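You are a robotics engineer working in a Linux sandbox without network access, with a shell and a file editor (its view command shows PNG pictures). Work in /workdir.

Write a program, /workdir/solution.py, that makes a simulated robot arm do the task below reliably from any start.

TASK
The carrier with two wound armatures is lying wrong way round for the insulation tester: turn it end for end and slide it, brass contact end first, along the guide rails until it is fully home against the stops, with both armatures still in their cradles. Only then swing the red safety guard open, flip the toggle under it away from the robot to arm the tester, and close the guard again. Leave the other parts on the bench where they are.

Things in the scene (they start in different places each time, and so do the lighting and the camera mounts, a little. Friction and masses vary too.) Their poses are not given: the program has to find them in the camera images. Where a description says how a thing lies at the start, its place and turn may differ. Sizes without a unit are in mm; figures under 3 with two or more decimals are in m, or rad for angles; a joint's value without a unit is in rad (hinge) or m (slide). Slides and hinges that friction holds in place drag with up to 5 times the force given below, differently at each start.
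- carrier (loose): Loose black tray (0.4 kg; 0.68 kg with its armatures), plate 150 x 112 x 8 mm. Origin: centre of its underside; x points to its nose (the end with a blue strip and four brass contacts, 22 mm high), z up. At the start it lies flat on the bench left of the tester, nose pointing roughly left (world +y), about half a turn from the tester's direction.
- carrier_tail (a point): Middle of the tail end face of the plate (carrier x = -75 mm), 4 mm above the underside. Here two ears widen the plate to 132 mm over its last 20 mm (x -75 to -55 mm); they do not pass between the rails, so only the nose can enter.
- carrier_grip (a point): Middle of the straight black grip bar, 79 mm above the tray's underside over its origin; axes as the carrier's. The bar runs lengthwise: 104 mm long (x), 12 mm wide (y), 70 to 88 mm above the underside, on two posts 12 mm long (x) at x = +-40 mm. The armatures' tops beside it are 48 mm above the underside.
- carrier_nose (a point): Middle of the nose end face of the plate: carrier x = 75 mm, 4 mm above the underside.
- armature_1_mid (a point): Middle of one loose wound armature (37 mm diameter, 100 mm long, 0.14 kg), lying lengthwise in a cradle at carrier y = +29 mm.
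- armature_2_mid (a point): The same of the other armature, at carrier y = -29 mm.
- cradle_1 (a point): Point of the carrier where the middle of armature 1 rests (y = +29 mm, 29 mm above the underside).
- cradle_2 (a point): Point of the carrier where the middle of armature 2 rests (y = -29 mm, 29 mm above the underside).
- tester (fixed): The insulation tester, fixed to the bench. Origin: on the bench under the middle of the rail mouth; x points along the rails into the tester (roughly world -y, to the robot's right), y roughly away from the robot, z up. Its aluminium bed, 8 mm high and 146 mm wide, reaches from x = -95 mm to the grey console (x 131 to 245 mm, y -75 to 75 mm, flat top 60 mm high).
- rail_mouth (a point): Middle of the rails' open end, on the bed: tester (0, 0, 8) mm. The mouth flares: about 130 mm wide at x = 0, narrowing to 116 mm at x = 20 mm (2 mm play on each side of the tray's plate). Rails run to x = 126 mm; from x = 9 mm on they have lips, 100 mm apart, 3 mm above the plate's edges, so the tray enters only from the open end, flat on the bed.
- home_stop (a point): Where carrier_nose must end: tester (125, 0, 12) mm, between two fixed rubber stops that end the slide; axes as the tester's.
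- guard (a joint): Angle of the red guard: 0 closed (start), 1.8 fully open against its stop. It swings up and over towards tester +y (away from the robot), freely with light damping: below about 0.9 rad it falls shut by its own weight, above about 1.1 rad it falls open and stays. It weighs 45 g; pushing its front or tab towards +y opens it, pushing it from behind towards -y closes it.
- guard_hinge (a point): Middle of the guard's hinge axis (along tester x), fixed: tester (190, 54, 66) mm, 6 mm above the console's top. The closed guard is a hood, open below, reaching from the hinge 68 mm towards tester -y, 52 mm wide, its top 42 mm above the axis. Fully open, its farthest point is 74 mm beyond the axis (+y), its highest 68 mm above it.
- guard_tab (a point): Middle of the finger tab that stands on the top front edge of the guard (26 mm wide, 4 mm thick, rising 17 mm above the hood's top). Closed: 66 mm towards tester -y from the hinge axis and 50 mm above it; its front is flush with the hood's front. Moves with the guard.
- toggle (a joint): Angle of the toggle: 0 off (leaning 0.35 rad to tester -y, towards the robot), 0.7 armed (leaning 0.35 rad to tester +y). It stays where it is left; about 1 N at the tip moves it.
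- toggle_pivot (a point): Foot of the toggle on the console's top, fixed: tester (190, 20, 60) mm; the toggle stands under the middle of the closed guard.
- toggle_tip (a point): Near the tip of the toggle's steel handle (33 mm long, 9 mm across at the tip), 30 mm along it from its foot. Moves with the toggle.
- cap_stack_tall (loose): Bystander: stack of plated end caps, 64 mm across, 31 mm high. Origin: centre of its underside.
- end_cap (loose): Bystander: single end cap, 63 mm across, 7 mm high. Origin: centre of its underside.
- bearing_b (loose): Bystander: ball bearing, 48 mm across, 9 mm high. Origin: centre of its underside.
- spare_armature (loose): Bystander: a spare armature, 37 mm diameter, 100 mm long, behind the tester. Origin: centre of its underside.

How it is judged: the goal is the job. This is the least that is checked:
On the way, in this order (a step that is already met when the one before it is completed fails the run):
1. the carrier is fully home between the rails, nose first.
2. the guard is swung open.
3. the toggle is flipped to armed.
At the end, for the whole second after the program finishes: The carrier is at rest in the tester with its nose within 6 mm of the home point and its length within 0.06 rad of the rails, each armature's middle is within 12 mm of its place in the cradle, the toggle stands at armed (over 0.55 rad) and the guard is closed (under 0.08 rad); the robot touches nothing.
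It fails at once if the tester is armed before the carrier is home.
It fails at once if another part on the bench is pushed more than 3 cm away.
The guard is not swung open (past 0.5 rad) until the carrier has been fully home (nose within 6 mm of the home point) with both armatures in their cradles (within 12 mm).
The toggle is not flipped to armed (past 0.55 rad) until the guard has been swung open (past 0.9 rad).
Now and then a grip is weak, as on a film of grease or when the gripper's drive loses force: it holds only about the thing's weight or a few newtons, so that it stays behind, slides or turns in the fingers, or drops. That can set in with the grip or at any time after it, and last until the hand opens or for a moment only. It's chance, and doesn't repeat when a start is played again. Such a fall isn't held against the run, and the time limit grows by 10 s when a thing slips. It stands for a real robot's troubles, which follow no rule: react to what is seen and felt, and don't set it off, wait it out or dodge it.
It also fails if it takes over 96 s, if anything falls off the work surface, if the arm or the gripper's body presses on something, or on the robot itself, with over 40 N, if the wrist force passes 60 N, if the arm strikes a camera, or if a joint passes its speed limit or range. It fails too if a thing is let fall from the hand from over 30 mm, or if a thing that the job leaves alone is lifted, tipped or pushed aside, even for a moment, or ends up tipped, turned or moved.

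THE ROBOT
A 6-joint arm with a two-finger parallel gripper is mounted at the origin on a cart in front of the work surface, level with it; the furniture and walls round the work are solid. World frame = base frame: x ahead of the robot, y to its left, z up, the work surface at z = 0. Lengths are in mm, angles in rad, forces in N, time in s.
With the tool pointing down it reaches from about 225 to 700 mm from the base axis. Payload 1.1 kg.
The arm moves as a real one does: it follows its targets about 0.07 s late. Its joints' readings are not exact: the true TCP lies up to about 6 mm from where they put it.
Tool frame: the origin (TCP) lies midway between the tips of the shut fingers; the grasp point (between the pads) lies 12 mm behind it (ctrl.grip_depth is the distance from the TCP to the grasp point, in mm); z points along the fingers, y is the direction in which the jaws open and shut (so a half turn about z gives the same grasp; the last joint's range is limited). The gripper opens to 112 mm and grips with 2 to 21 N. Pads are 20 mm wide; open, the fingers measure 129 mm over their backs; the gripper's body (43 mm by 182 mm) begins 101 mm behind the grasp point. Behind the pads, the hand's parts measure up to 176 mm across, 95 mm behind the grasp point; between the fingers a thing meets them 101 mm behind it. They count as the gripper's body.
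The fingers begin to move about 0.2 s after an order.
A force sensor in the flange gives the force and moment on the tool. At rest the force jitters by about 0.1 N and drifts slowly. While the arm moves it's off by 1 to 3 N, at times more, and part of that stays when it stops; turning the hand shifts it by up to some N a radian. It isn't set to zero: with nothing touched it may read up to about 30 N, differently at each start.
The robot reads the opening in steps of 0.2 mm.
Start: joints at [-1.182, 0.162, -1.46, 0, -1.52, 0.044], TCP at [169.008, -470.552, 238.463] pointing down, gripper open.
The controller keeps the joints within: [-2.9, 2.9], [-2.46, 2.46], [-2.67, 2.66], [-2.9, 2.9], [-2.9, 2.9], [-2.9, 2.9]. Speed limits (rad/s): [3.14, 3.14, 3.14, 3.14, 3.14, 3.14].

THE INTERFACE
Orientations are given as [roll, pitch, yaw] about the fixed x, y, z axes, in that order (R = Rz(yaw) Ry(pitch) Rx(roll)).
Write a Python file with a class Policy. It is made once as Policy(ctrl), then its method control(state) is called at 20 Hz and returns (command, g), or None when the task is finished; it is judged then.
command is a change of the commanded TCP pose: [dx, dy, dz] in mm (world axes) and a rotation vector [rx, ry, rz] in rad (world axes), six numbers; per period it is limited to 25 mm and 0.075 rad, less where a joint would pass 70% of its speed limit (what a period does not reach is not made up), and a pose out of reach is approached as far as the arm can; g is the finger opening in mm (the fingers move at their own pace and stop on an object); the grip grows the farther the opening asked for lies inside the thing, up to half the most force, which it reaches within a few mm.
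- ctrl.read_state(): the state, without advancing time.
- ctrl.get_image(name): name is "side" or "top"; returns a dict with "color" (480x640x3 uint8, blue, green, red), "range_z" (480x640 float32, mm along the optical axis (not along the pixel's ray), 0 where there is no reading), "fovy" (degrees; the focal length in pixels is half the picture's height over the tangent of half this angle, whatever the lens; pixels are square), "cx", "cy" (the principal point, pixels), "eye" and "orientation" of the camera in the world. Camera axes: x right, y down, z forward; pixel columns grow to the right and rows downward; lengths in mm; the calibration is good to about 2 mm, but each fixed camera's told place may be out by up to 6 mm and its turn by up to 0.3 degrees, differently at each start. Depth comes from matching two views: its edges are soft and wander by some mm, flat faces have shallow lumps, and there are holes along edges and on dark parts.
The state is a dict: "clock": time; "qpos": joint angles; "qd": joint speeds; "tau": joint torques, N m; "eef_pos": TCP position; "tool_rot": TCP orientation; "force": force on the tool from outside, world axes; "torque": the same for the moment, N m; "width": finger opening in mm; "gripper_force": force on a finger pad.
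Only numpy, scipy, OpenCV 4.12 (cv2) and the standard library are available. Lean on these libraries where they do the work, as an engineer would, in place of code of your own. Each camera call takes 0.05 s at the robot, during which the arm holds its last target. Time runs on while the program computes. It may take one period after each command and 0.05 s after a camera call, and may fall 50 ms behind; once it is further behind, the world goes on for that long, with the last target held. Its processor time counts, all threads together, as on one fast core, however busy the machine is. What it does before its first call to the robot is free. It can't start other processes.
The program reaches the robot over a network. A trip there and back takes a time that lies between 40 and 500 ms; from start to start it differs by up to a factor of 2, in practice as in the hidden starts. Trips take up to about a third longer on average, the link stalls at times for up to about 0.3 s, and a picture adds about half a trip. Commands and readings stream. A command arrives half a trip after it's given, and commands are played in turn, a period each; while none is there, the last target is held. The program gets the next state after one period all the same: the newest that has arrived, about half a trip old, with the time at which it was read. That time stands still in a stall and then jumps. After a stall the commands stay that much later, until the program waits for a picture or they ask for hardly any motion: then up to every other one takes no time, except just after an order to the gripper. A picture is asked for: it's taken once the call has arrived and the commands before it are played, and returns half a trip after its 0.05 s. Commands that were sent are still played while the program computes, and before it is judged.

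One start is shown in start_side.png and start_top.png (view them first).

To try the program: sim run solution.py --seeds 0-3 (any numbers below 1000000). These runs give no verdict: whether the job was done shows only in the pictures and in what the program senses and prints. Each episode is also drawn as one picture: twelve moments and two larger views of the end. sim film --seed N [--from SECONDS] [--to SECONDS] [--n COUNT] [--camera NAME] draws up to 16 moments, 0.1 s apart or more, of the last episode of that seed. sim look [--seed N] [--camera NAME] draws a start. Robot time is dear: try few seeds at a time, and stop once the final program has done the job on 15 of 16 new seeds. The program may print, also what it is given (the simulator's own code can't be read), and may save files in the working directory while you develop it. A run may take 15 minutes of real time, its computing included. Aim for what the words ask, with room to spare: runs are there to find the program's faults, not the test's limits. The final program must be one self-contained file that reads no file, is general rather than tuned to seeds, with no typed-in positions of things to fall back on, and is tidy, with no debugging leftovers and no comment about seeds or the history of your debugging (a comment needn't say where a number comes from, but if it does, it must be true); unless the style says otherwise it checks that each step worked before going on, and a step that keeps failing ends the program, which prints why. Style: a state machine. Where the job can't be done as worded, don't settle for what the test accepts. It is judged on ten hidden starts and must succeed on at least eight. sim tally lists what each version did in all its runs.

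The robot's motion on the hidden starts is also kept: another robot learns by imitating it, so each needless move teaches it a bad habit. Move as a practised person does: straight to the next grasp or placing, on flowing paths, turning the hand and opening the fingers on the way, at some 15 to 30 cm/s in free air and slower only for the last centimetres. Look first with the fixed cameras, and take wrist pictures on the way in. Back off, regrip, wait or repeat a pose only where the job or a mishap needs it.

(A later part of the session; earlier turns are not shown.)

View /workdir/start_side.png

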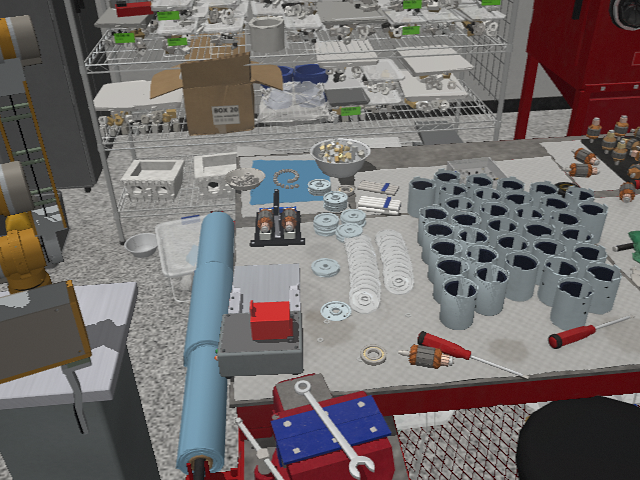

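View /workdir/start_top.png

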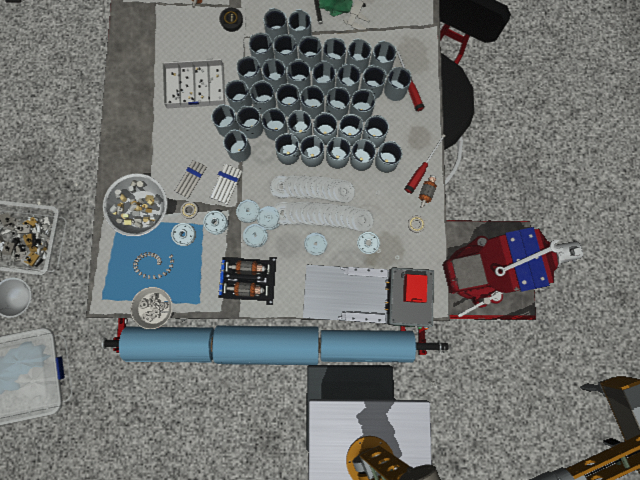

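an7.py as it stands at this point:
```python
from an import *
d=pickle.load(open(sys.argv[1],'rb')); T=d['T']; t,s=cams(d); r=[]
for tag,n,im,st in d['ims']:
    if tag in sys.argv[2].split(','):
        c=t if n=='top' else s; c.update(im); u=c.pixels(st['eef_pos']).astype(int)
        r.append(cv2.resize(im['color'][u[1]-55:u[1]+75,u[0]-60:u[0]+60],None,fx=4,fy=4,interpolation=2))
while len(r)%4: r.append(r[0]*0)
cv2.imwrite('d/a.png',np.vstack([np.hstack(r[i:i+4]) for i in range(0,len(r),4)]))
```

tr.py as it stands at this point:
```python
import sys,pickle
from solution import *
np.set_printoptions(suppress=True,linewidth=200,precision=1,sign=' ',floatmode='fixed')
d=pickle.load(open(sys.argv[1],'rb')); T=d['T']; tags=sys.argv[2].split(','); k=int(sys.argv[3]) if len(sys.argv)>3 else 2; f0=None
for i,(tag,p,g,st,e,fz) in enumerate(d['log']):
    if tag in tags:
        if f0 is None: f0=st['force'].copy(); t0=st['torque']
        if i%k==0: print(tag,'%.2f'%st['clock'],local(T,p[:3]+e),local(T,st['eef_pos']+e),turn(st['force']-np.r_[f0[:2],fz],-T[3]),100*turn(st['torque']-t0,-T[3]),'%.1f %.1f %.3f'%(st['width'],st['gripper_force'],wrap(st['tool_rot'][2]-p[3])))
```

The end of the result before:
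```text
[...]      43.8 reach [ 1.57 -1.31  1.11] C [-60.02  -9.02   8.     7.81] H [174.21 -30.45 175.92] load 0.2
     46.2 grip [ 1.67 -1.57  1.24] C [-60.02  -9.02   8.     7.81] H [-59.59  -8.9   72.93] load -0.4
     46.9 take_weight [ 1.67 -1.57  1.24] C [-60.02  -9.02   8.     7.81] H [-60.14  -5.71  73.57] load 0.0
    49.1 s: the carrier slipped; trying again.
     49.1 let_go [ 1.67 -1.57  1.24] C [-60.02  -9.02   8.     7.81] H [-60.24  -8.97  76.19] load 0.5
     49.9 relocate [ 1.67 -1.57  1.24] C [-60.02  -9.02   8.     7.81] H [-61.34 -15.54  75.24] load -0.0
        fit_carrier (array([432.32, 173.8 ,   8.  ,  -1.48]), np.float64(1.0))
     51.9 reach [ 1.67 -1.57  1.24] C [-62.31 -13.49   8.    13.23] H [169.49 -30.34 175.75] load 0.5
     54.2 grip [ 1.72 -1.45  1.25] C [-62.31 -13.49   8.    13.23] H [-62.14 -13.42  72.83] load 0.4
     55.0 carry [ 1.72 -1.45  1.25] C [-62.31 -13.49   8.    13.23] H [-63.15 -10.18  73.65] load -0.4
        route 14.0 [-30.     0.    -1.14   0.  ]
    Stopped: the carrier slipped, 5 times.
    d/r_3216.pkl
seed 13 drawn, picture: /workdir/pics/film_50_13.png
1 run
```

```bash
cd /workdir; python3 an7.py d/r_3216.pkl line_up,reach; python3 tr.py d/r_3216.pkl line_up,slide,take_weight,grip,let_go 2 | awk '$2>16 && $2<34'
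```

View /workdir/d/a.png

```text
line_up 16.35 [-94.0  -0.0  75.2] [-104.1   -4.7   79.3] [-1.4 -3.3 -7.4] [  6.2  51.8  35.2] 11.9 10.5 0.130
line_up 16.46 [-94.0  -0.0  75.2] [-96.5  -0.8  79.1] [-0.6 -1.4 -6.2] [ 25.2  21.0  40.9] 11.9 10.5 0.045
line_up 16.55 [-94.0  -0.0  75.2] [-94.3   0.3  77.9] [-1.3 -3.1 -6.3] [  8.7  51.7  44.1] 11.9 10.5 0.007
line_up 16.61 [-94.2  -1.3  75.0] [-93.8  -0.5  77.0] [-1.1 -2.5 -6.8] [ 14.4  45.2  45.8] 11.9 10.5 -0.002
slide 17.11 [-91.4  -1.2  74.8] [-94.0  -0.9  75.6] [-1.6 -2.6 -6.6] [ 10.7  51.1  44.9] 11.9 10.5 -0.002
slide 17.18 [-87.4  -1.0  74.6] [-94.1  -1.0  75.4] [-1.7 -2.7 -6.5] [ 11.4  51.1  45.2] 11.9 10.5 -0.001
slide 17.27 [-83.5  -0.8  74.3] [-94.2  -1.1  75.2] [-1.9 -2.5 -6.2] [ 10.7  52.3  44.8] 11.9 10.5 -0.001
slide 17.41 [-79.5  -0.7  74.1] [-94.1  -1.1  73.9] [-1.8 -1.9 -6.3] [ 23.5  58.5  44.9] 11.9 10.5 0.004
slide 17.52 [-75.6  -0.6  74.0] [-90.0  -2.2  72.7] [-1.1 -3.1 -6.1] [  2.4  64.3  40.6] 11.9 10.5 0.004
slide 17.62 [-71.6  -0.6  74.0] [-85.1  -1.9  72.8] [-1.3 -2.3 -6.6] [ 10.1  50.2  46.5] 11.9 10.5 0.006
slide 17.65 [-67.6  -0.6  74.0] [-83.6  -1.6  72.8] [-1.6 -3.1 -6.2] [  9.0  50.8  46.8] 11.9 10.5 0.004
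slide 17.80 [-63.7  -0.6  74.0] [-77.4  -0.3  73.4] [-0.8 -2.4 -6.9] [ 13.8  52.7  47.4] 11.9 10.5 0.001
slide 17.90 [-59.7  -0.6  74.0] [-73.0  -0.3  73.7] [-1.6 -3.3 -6.2] [ 10.9  52.0  46.8] 11.9 10.5 0.000
slide 17.98 [-55.2  -0.6  74.0] [-69.6  -0.3  73.8] [-1.5 -3.2 -6.4] [ 10.3  51.3  46.8] 11.9 10.5 -0.000
slide 18.06 [-49.1  -0.6  74.0] [-66.8  -0.1  74.0] [-1.5 -2.3 -5.7] [ 15.2  54.4  47.2] 11.9 10.5 0.001
slide 18.19 [-40.9  -0.6  74.0] [-62.4   0.2  74.4] [-1.7 -1.5 -6.6] [ 33.0  71.4  47.5] 11.9 10.5 0.002
slide 18.32 [-32.0  -0.6  74.0] [-59.8   0.4  75.1] [-3.1 -1.8 -6.4] [ 41.3  75.4  49.3] 11.9 10.5 0.004
slide 18.41 [-23.0  -0.6  74.0] [-57.7   1.1  75.9] [-6.2 -0.7 -4.1] [  48.3  127.4   48.6] 11.9 10.5 -0.003
slide 18.51 [-26.1  -0.6  73.9] [-53.4   2.8  77.9] [-7.8 -0.5 -1.4] [  44.6  183.4   34.7] 12.1 10.5 -0.004
slide 18.60 [-35.1  -0.6  73.5] [-42.7   1.5  76.8] [-2.5 -0.9 -4.5] [ 43.9  79.3  50.2] 11.9 10.5 0.007
slide 18.71 [-48.8  -0.6  72.9] [-32.9   1.9  76.4] [-5.0 -0.1 -3.4] [  63.8  118.0   48.0] 11.9 10.5 -0.002
slide 18.81 [-60.7  -0.6  72.4] [-24.5   1.9  75.8] [-3.5  1.0 -2.1] [ 89.6  99.0  47.8] 11.9 10.5 -0.003
slide 18.91 [-66.6  -0.6  72.1] [-25.4   1.2  75.5] [-2.4  0.9 -3.3] [ 91.9  67.4  57.3] 11.9 10.5 0.005
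slide 19.01 [-67.5  -0.6  72.1] [-28.8   0.3  73.7] [ 3.9  1.5 -2.7] [ 94.3 -31.6  67.6] 12.2 10.6 0.001
slide 19.11 [-67.5  -0.6  72.1] [-41.3  -0.7  73.0] [ 2.9 -0.8  0.6] [ 51.6 -43.8  69.4] 12.6 10.7 0.000
slide 19.17 [-67.5  -0.6  72.1] [-48.9  -0.8  73.0] [ 2.3 -1.7  1.1] [ 55.6 -47.1  66.4] 12.4 10.6 -0.001
slide 19.30 [-67.5  -0.6  72.1] [-60.6  -1.3  73.0] [ 3.1 -1.1  3.4] [ 49.3 -55.9  63.9] 12.4 10.6 -0.001
slide 19.42 [-67.5  -0.6  72.1] [-64.1  -1.4  73.0] [ 3.2 -2.3  3.1] [ 25.0 -58.8  61.4] 12.2 10.5 -0.002
slide 19.52 [-67.5  -0.6  72.1] [-64.8  -1.4  73.0] [ 4.2 -2.4  4.1] [ 20.1 -67.9  59.1] 12.1 10.5 -0.001
take_weight 19.59 [-67.5  -0.6  72.8] [-64.9  -1.4  73.0] [ 4.0 -2.1  3.9] [ 21.7 -73.4  58.1] 12.1 10.5 -0.001
take_weight 19.70 [-67.5  -0.6  75.1] [-65.0  -1.4  73.0] [ 4.2 -2.3  3.9] [ 22.7 -74.0  58.4] 12.1 10.5 -0.001
take_weight 19.81 [-67.5  -0.6  75.1] [-65.0  -1.4  73.0] [ 4.4 -2.1  3.8] [ 23.3 -74.6  58.4] 12.1 10.5 -0.001
take_weight 19.92 [-67.5  -0.6  75.1] [-65.0  -1.4  73.0] [ 4.5 -2.4  3.3] [ 22.7 -74.8  59.3] 12.1 10.5 -0.001
take_weight 19.99 [-67.5  -0.6  75.1] [-65.9  -1.5  73.0] [ 1.8 -0.4 -0.9] [ 49.5 -28.2  57.6] 12.1 10.4 -0.001
take_weight 20.12 [-67.5  -0.6  75.1] [-67.2  -1.6  73.0] [ 1.9 -1.2 -2.3] [ 44.6 -20.8  58.5] 12.1 10.4 0.000
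take_weight 20.22 [-67.5  -0.6  75.1] [-67.8  -1.7  73.0] [ 1.3 -1.5 -2.6] [ 40.5 -13.6  57.7] 12.1 10.4 0.001
take_weight 20.31 [-67.5  -0.6  75.1] [-68.1  -1.7  73.0] [ 1.0 -1.6 -3.6] [37.5 -4.2 57.9] 12.1 10.4 0.001
take_weight 20.41 [-67.5  -0.6  75.1] [-68.4  -1.8  73.0] [ 0.4 -1.0 -4.6] [ 40.7  14.4  55.9] 12.1 10.4 0.001
take_weight 20.52 [-70.4  -0.5  75.1] [-69.5  -2.4  73.1] [-0.2 -1.0 -5.3] [ 41.3  22.2  56.4] 12.1 10.5 -0.001
take_weight 20.59 [-75.0  -0.4  75.1] [-69.8  -2.4  73.2] [-0.7 -1.5 -5.8] [ 35.2  36.8  56.6] 11.9 10.5 -0.001
take_weight 20.72 [-79.6  -0.3  75.1] [-69.4  -2.2  73.4] [-0.9 -1.7 -5.9] [ 27.7  49.4  50.6] 11.9 10.5 -0.001
take_weight 20.82 [-84.2  -0.2  75.0] [-69.9  -2.3  73.9] [ 0.0 -2.9 -7.1] [ 20.6  38.9  47.1] 11.9 10.5 -0.002
take_weight 20.88 [-88.9  -0.1  75.0] [-72.4  -2.5  74.7] [-1.0 -2.9 -6.4] [  9.7  50.9  46.3] 11.9 10.5 -0.004
take_weight 21.00 [-93.2  -0.0  75.0] [-77.5  -2.4  75.3] [-0.7 -2.7 -6.9] [ 10.4  49.0  46.8] 11.9 10.5 -0.005
line_up 21.11 [-94.0  -0.0  75.0] [-82.6  -1.5  75.3] [-1.1 -2.7 -6.0] [ 10.3  50.5  46.8] 11.9 10.5 -0.003
line_up 21.21 [-94.0  -0.0  75.0] [-87.5  -0.4  75.2] [-1.6 -2.1 -6.9] [ 10.4  50.9  47.2] 11.9 10.5 -0.002
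line_up 21.32 [-94.0  -0.0  75.0] [-92.9   0.7  75.1] [-1.8 -1.8 -6.6] [ 17.7  56.4  45.0] 11.9 10.5 -0.001
line_up 21.41 [-95.2  -0.5  74.7] [-97.3  -0.7  74.8] [-1.1 -3.2 -6.1] [ 11.2  53.0  46.3] 11.9 10.5 0.003
slide 21.95 [-92.4  -0.5  74.5] [-94.9  -0.2  74.7] [-1.3 -3.0 -6.3] [ 10.5  50.3  46.4] 11.9 10.5 -0.000
slide 22.05 [-88.4  -0.5  74.2] [-94.9  -0.1  74.7] [-1.5 -2.6 -6.2] [ 10.4  50.7  45.8] 11.9 10.5 -0.000
slide 22.14 [-84.5  -0.5  74.0] [-94.8  -0.1  74.7] [-1.4 -2.7 -6.1] [  9.8  51.3  45.2] 11.9 10.5 -0.000
slide 22.26 [-80.5  -0.5  73.8] [-94.6  -0.0  74.7] [-2.8 -2.9 -6.1] [  6.6  64.8  46.0] 11.9 10.5 0.002
slide 22.35 [-76.6  -0.5  73.7] [-90.6   0.5  74.4] [-1.8 -2.8 -6.1] [  8.8  58.5  45.7] 11.9 10.5 0.003
slide 22.45 [-72.6  -0.5  73.7] [-85.0   0.3  73.7] [-1.6 -3.0 -6.4] [ 11.5  47.0  45.6] 11.9 10.5 0.000
slide 22.55 [-68.7  -0.5  73.7] [-79.8   0.4  73.6] [-2.0 -3.0 -6.8] [  8.4  52.7  46.4] 11.9 10.5 -0.002
slide 22.65 [-64.7  -0.5  73.7] [-75.3   0.5  73.6] [-0.7 -2.7 -7.2] [ 11.6  47.5  45.0] 11.9 10.5 -0.004
slide 22.75 [-60.7  -0.5  73.7] [-72.0   0.0  73.7] [-2.1 -2.5 -6.8] [  8.9  52.5  43.5] 11.9 10.5 -0.002
slide 22.84 [-56.2  -0.5  73.7] [-68.8  -0.2  73.7] [-1.9 -2.3 -6.4] [ 10.2  49.7  44.8] 11.9 10.5 -0.001
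slide 22.95 [-50.1  -0.5  73.7] [-64.9  -0.4  73.8] [-1.6 -2.7 -7.0] [ 10.6  52.6  46.0] 11.9 10.5 0.001
slide 23.04 [-41.8  -0.5  73.7] [-62.2   0.1  74.1] [-2.2 -2.1 -6.7] [ 26.8  67.7  46.5] 11.9 10.5 0.001
slide 23.07 [-32.9  -0.5  73.7] [-61.8   0.2  74.2] [-2.7 -1.5 -7.2] [ 32.3  70.2  47.1] 11.9 10.5 0.001
slide 23.24 [-24.0  -0.5  73.7] [-57.1   1.6  76.2] [-5.8 -0.9 -3.7] [  52.5  139.7   35.4] 11.9 10.5 -0.004
slide 23.34 [-20.5  -0.5  73.6] [-55.2   2.3  77.3] [-6.9 -0.8 -2.2] [  39.7  167.7   32.5] 12.1 10.5 -0.003
slide 23.44 [-26.9  -0.5  73.4] [-52.3   2.8  78.3] [-7.6 -0.6 -0.9] [  29.0  177.8   37.5] 12.1 10.5 -0.001
slide 23.54 [-39.7  -0.5  72.9] [-38.5   1.0  75.6] [-3.0 -0.3 -3.7] [ 67.9  82.6  46.5] 11.9 10.5 0.006
slide 23.64 [-54.1  -0.5  72.3] [-29.7   1.4  75.4] [-5.0  0.6 -3.1] [  70.3  112.6   49.5] 11.9 10.5 -0.001
slide 23.71 [-63.9  -0.5  71.9] [-23.2   1.5  75.0] [-3.6  1.0 -3.5] [  80.0  105.3   46.5] 11.9 10.5 -0.002
slide 23.71 [-67.2  -0.5  71.8] [-23.2   1.5  75.0] [-3.6  1.0 -3.5] [  80.0  105.3   46.5] 11.9 10.5 -0.002
slide 23.96 [-67.2  -0.5  71.8] [-26.6   0.3  73.3] [ 3.8  0.7 -2.4] [ 85.5 -37.7  70.0] 12.2 10.6 0.002
slide 24.04 [-67.2  -0.5  71.8] [-37.8  -0.6  72.9] [ 2.4 -1.0 -0.3] [ 51.0 -31.1  67.7] 12.4 10.6 0.001
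slide 24.15 [-67.2  -0.5  71.8] [-51.0  -1.1  72.9] [ 2.4 -1.8  0.8] [ 54.0 -47.5  68.1] 12.4 10.6 -0.000
slide 24.25 [-67.2  -0.5  71.8] [-59.5  -1.2  72.9] [ 3.4 -1.5  2.4] [ 43.1 -61.6  64.1] 12.4 10.5 -0.001
slide 24.35 [-67.2  -0.5  71.8] [-63.0  -1.2  72.9] [ 2.7 -1.7  3.0] [ 27.4 -49.8  60.2] 12.2 10.5 -0.001
slide 24.43 [-67.2  -0.5  71.8] [-63.9  -1.2  72.9] [ 4.6 -2.4  4.1] [ 18.6 -69.2  61.5] 12.1 10.5 -0.001
let_go 24.54 [-67.2  -0.5  71.8] [-64.3  -1.2  72.9] [ 4.7 -2.6  4.1] [ 19.5 -70.0  57.8] 12.1 10.4 -0.001
let_go 24.63 [-67.2  -0.5  71.8] [-64.3  -1.2  72.9] [ 4.9 -2.1  4.0] [ 20.4 -72.1  60.9] 12.1 10.5 -0.000
let_go 24.73 [-67.2  -0.5  71.8] [-64.3  -1.2  72.9] [ 4.8 -2.2  4.2] [ 19.3 -73.8  58.6] 12.1 10.5 -0.000
let_go 24.84 [-67.2  -0.5  71.8] [-64.3  -1.2  72.9] [ 4.6 -2.6  4.1] [ 21.6 -74.5  58.8] 12.1 10.5 -0.000
let_go 24.95 [-67.2  -0.5  71.8] [-64.3  -1.2  72.9] [ 4.8 -2.4  4.1] [ 20.8 -74.4  59.1] 12.1 10.5 -0.000
let_go 25.02 [-67.2  -0.5  71.8] [-64.3  -1.2  72.9] [ 4.8 -2.5  4.1] [ 21.3 -73.0  60.2] 12.1 10.5 -0.000
let_go 25.16 [-67.2  -0.5  71.8] [-69.5  -1.8  71.6] [-3.2 -4.3 -0.8] [  2.2  66.2  46.5] 15.0 0.0 -0.013
let_go 25.26 [-67.2  -0.5  71.8] [-73.1  -2.9  71.1] [-1.1 -2.6 -1.0] [ 10.2  47.3  45.7] 26.6 0.0 -0.001
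grip 29.73 [-56.8  -4.7  73.0] [-55.5  -4.5  73.2] [-1.3 -2.5 -0.8] [ 10.4  48.6  44.3] 52.0 0.0 0.000
grip 29.81 [-56.8  -4.7  73.0] [-55.5  -4.5  73.2] [-1.2 -2.5 -0.9] [ 11.9  48.6  44.3] 52.0 0.0 -0.000
grip 29.93 [-56.8  -4.7  73.0] [-55.5  -4.5  73.2] [-1.2 -2.7 -0.1] [ 10.0  47.9  44.0] 52.0 0.0 -0.000
grip 30.02 [-56.8  -4.7  73.0] [-55.6  -4.4  73.0] [-1.7 -2.5  0.3] [ 10.5  49.2  43.6] 52.0 0.0 -0.002
grip 30.12 [-56.8  -4.7  73.0] [-55.8  -4.5  73.0] [-1.3 -2.4 -0.1] [ 10.5  47.3  44.8] 48.2 0.0 -0.002
grip 30.22 [-56.8  -4.7  73.0] [-56.0  -4.6  72.9] [-1.1 -2.6  0.0] [  9.0  47.7  44.6] 37.5 0.0 -0.002
grip 30.32 [-56.8  -4.7  73.0] [-56.2  -4.7  72.9] [-1.2 -2.8  0.1] [  9.8  47.4  44.6] 24.3 0.0 -0.001
take_weight 30.43 [-56.8  -4.7  73.7] [-56.8  -1.3  73.4] [-2.9  0.6 -0.8] [ 71.0  92.5  51.9] 11.9 10.5 0.000
take_weight 30.52 [-56.8  -4.7  75.9] [-56.8  -1.4  73.4] [-2.5  1.2 -0.9] [ 95.3  71.6  49.7] 11.9 10.5 0.001
take_weight 30.62 [-56.8  -4.7  75.9] [-56.9  -1.9  73.6] [-2.6  1.7 -0.9] [ 106.6   78.5   53.9] 11.9 10.5 0.002
take_weight 30.72 [-56.8  -4.7  75.9] [-57.1  -2.5  73.8] [-2.4  1.8 -1.6] [ 113.5   86.4   57.2] 11.9 10.5 0.003
take_weight 30.82 [-56.8  -4.7  75.9] [-57.8  -4.0  74.3] [-2.4  2.2 -2.7] [ 114.7   76.2   59.7] 12.1 10.6 0.007
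take_weight 30.93 [-56.8  -4.7  75.9] [-57.9  -4.5  74.5] [-3.4  1.9 -2.3] [ 113.7   92.2   61.1] 12.2 10.6 0.006
take_weight 31.02 [-56.8  -4.7  75.9] [-57.9  -4.5  74.4] [-3.3  2.1 -2.3] [ 117.5   91.6   62.7] 12.2 10.6 0.006
take_weight 31.13 [-56.8  -4.7  75.9] [-57.9  -4.5  74.4] [-3.5  2.1 -2.4] [ 116.2   92.3   61.4] 12.2 10.6 0.006
take_weight 31.21 [-56.8  -4.7  75.9] [-57.9  -4.5  74.4] [-3.3  2.0 -2.5] [ 115.9   90.9   61.3] 12.2 10.6 0.006
take_weight 31.32 [-56.8  -4.7  75.9] [-57.9  -4.5  74.4] [-3.5  1.9 -2.2] [ 116.7   93.0   61.3] 12.2 10.6 0.006
take_weight 31.43 [-56.8  -4.7  75.9] [-57.9  -4.5  74.4] [-3.3  2.1 -2.5] [ 116.3   92.8   61.1] 12.2 10.6 0.006
take_weight 31.52 [-56.8  -4.7  75.9] [-57.9  -4.5  74.4] [-3.3  2.0 -2.3] [ 116.6   92.3   60.8] 12.2 10.6 0.006
take_weight 31.62 [-56.8  -4.7  75.9] [-57.9  -4.5  74.4] [-3.3  2.0 -2.5] [ 115.3   93.7   61.1] 12.2 10.6 0.006
take_weight 31.71 [-56.8  -4.7  75.9] [-57.9  -4.5  74.4] [-3.5  2.0 -2.4] [ 116.8   92.0   60.8] 12.2 10.6 0.006
take_weight 31.83 [-56.8  -4.7  75.9] [-57.9  -4.5  74.4] [-3.3  2.1 -2.5] [ 117.2   91.1   63.5] 12.2 10.6 0.006
take_weight 31.92 [-56.8  -4.7  75.9] [-57.9  -4.5  74.4] [-3.5  2.1 -2.4] [ 116.1   91.9   61.3] 12.2 10.6 0.006
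take_weight 32.02 [-56.8  -4.7  75.9] [-57.9  -4.5  74.4] [-3.2  2.3 -2.0] [ 116.0   93.4   60.7] 12.2 10.6 0.006
take_weight 32.12 [-56.8  -4.7  75.9] [-57.9  -4.5  74.4] [-3.5  2.1 -2.4] [ 116.9   92.6   61.3] 12.2 10.6 0.006
take_weight 32.23 [-56.8  -4.7  75.9] [-57.9  -4.5  74.4] [-3.4  2.2 -2.1] [ 116.5   90.5   60.2] 12.2 10.6 0.006
take_weight 32.33 [-56.8  -4.7  75.9] [-57.9  -4.5  74.4] [-3.4  2.1 -2.4] [ 116.7   92.8   60.2] 12.2 10.6 0.006
take_weight 32.43 [-56.8  -4.7  75.9] [-57.9  -4.5  74.4] [-3.4  1.9 -2.4] [ 115.7   91.6   62.5] 12.2 10.6 0.006
take_weight 32.51 [-56.8  -4.7  75.9] [-57.9  -4.5  74.4] [-3.2  2.4 -2.3] [ 116.4   91.9   60.8] 12.2 10.6 0.006
let_go 32.63 [-56.8  -4.7  75.9] [-57.9  -4.5  74.4] [-3.3  2.4 -2.3] [ 114.7   92.5   61.9] 12.2 10.6 0.006
let_go 32.72 [-56.8  -4.7  75.9] [-57.9  -4.5  74.4] [-3.3  2.4 -2.0] [ 116.3   92.9   61.3] 12.2 10.6 0.006
let_go 32.83 [-56.8  -4.7  75.9] [-57.9  -4.5  74.4] [-3.3  2.5 -2.3] [ 116.9   91.3   61.5] 12.2 10.6 0.006
let_go 32.93 [-56.8  -4.7  75.9] [-57.9  -4.5  74.4] [-3.2  2.2 -2.4] [ 116.3   91.2   61.4] 12.2 10.6 0.006
let_go 33.00 [-56.8  -4.7  75.9] [-57.9  -4.5  74.4] [-3.2  2.3 -2.4] [ 115.9   92.2   61.8] 12.2 10.6 0.006
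let_go 33.09 [-56.8  -4.7  75.9] [-57.9  -4.5  74.4] [-3.4  2.4 -2.3] [ 115.6   93.3   61.1] 12.2 10.6 0.006
let_go 33.23 [-56.8  -4.7  75.9] [-57.8  -5.2  74.6] [-2.7  0.0 -0.7] [ 73.8  86.3  47.9] 13.7 1.7 0.003
let_go 33.33 [-56.8  -4.7  75.9] [-55.9  -7.6  74.5] [-1.2 -3.3 -0.0] [ 11.4  49.0  44.0] 23.5 0.0 -0.000
```

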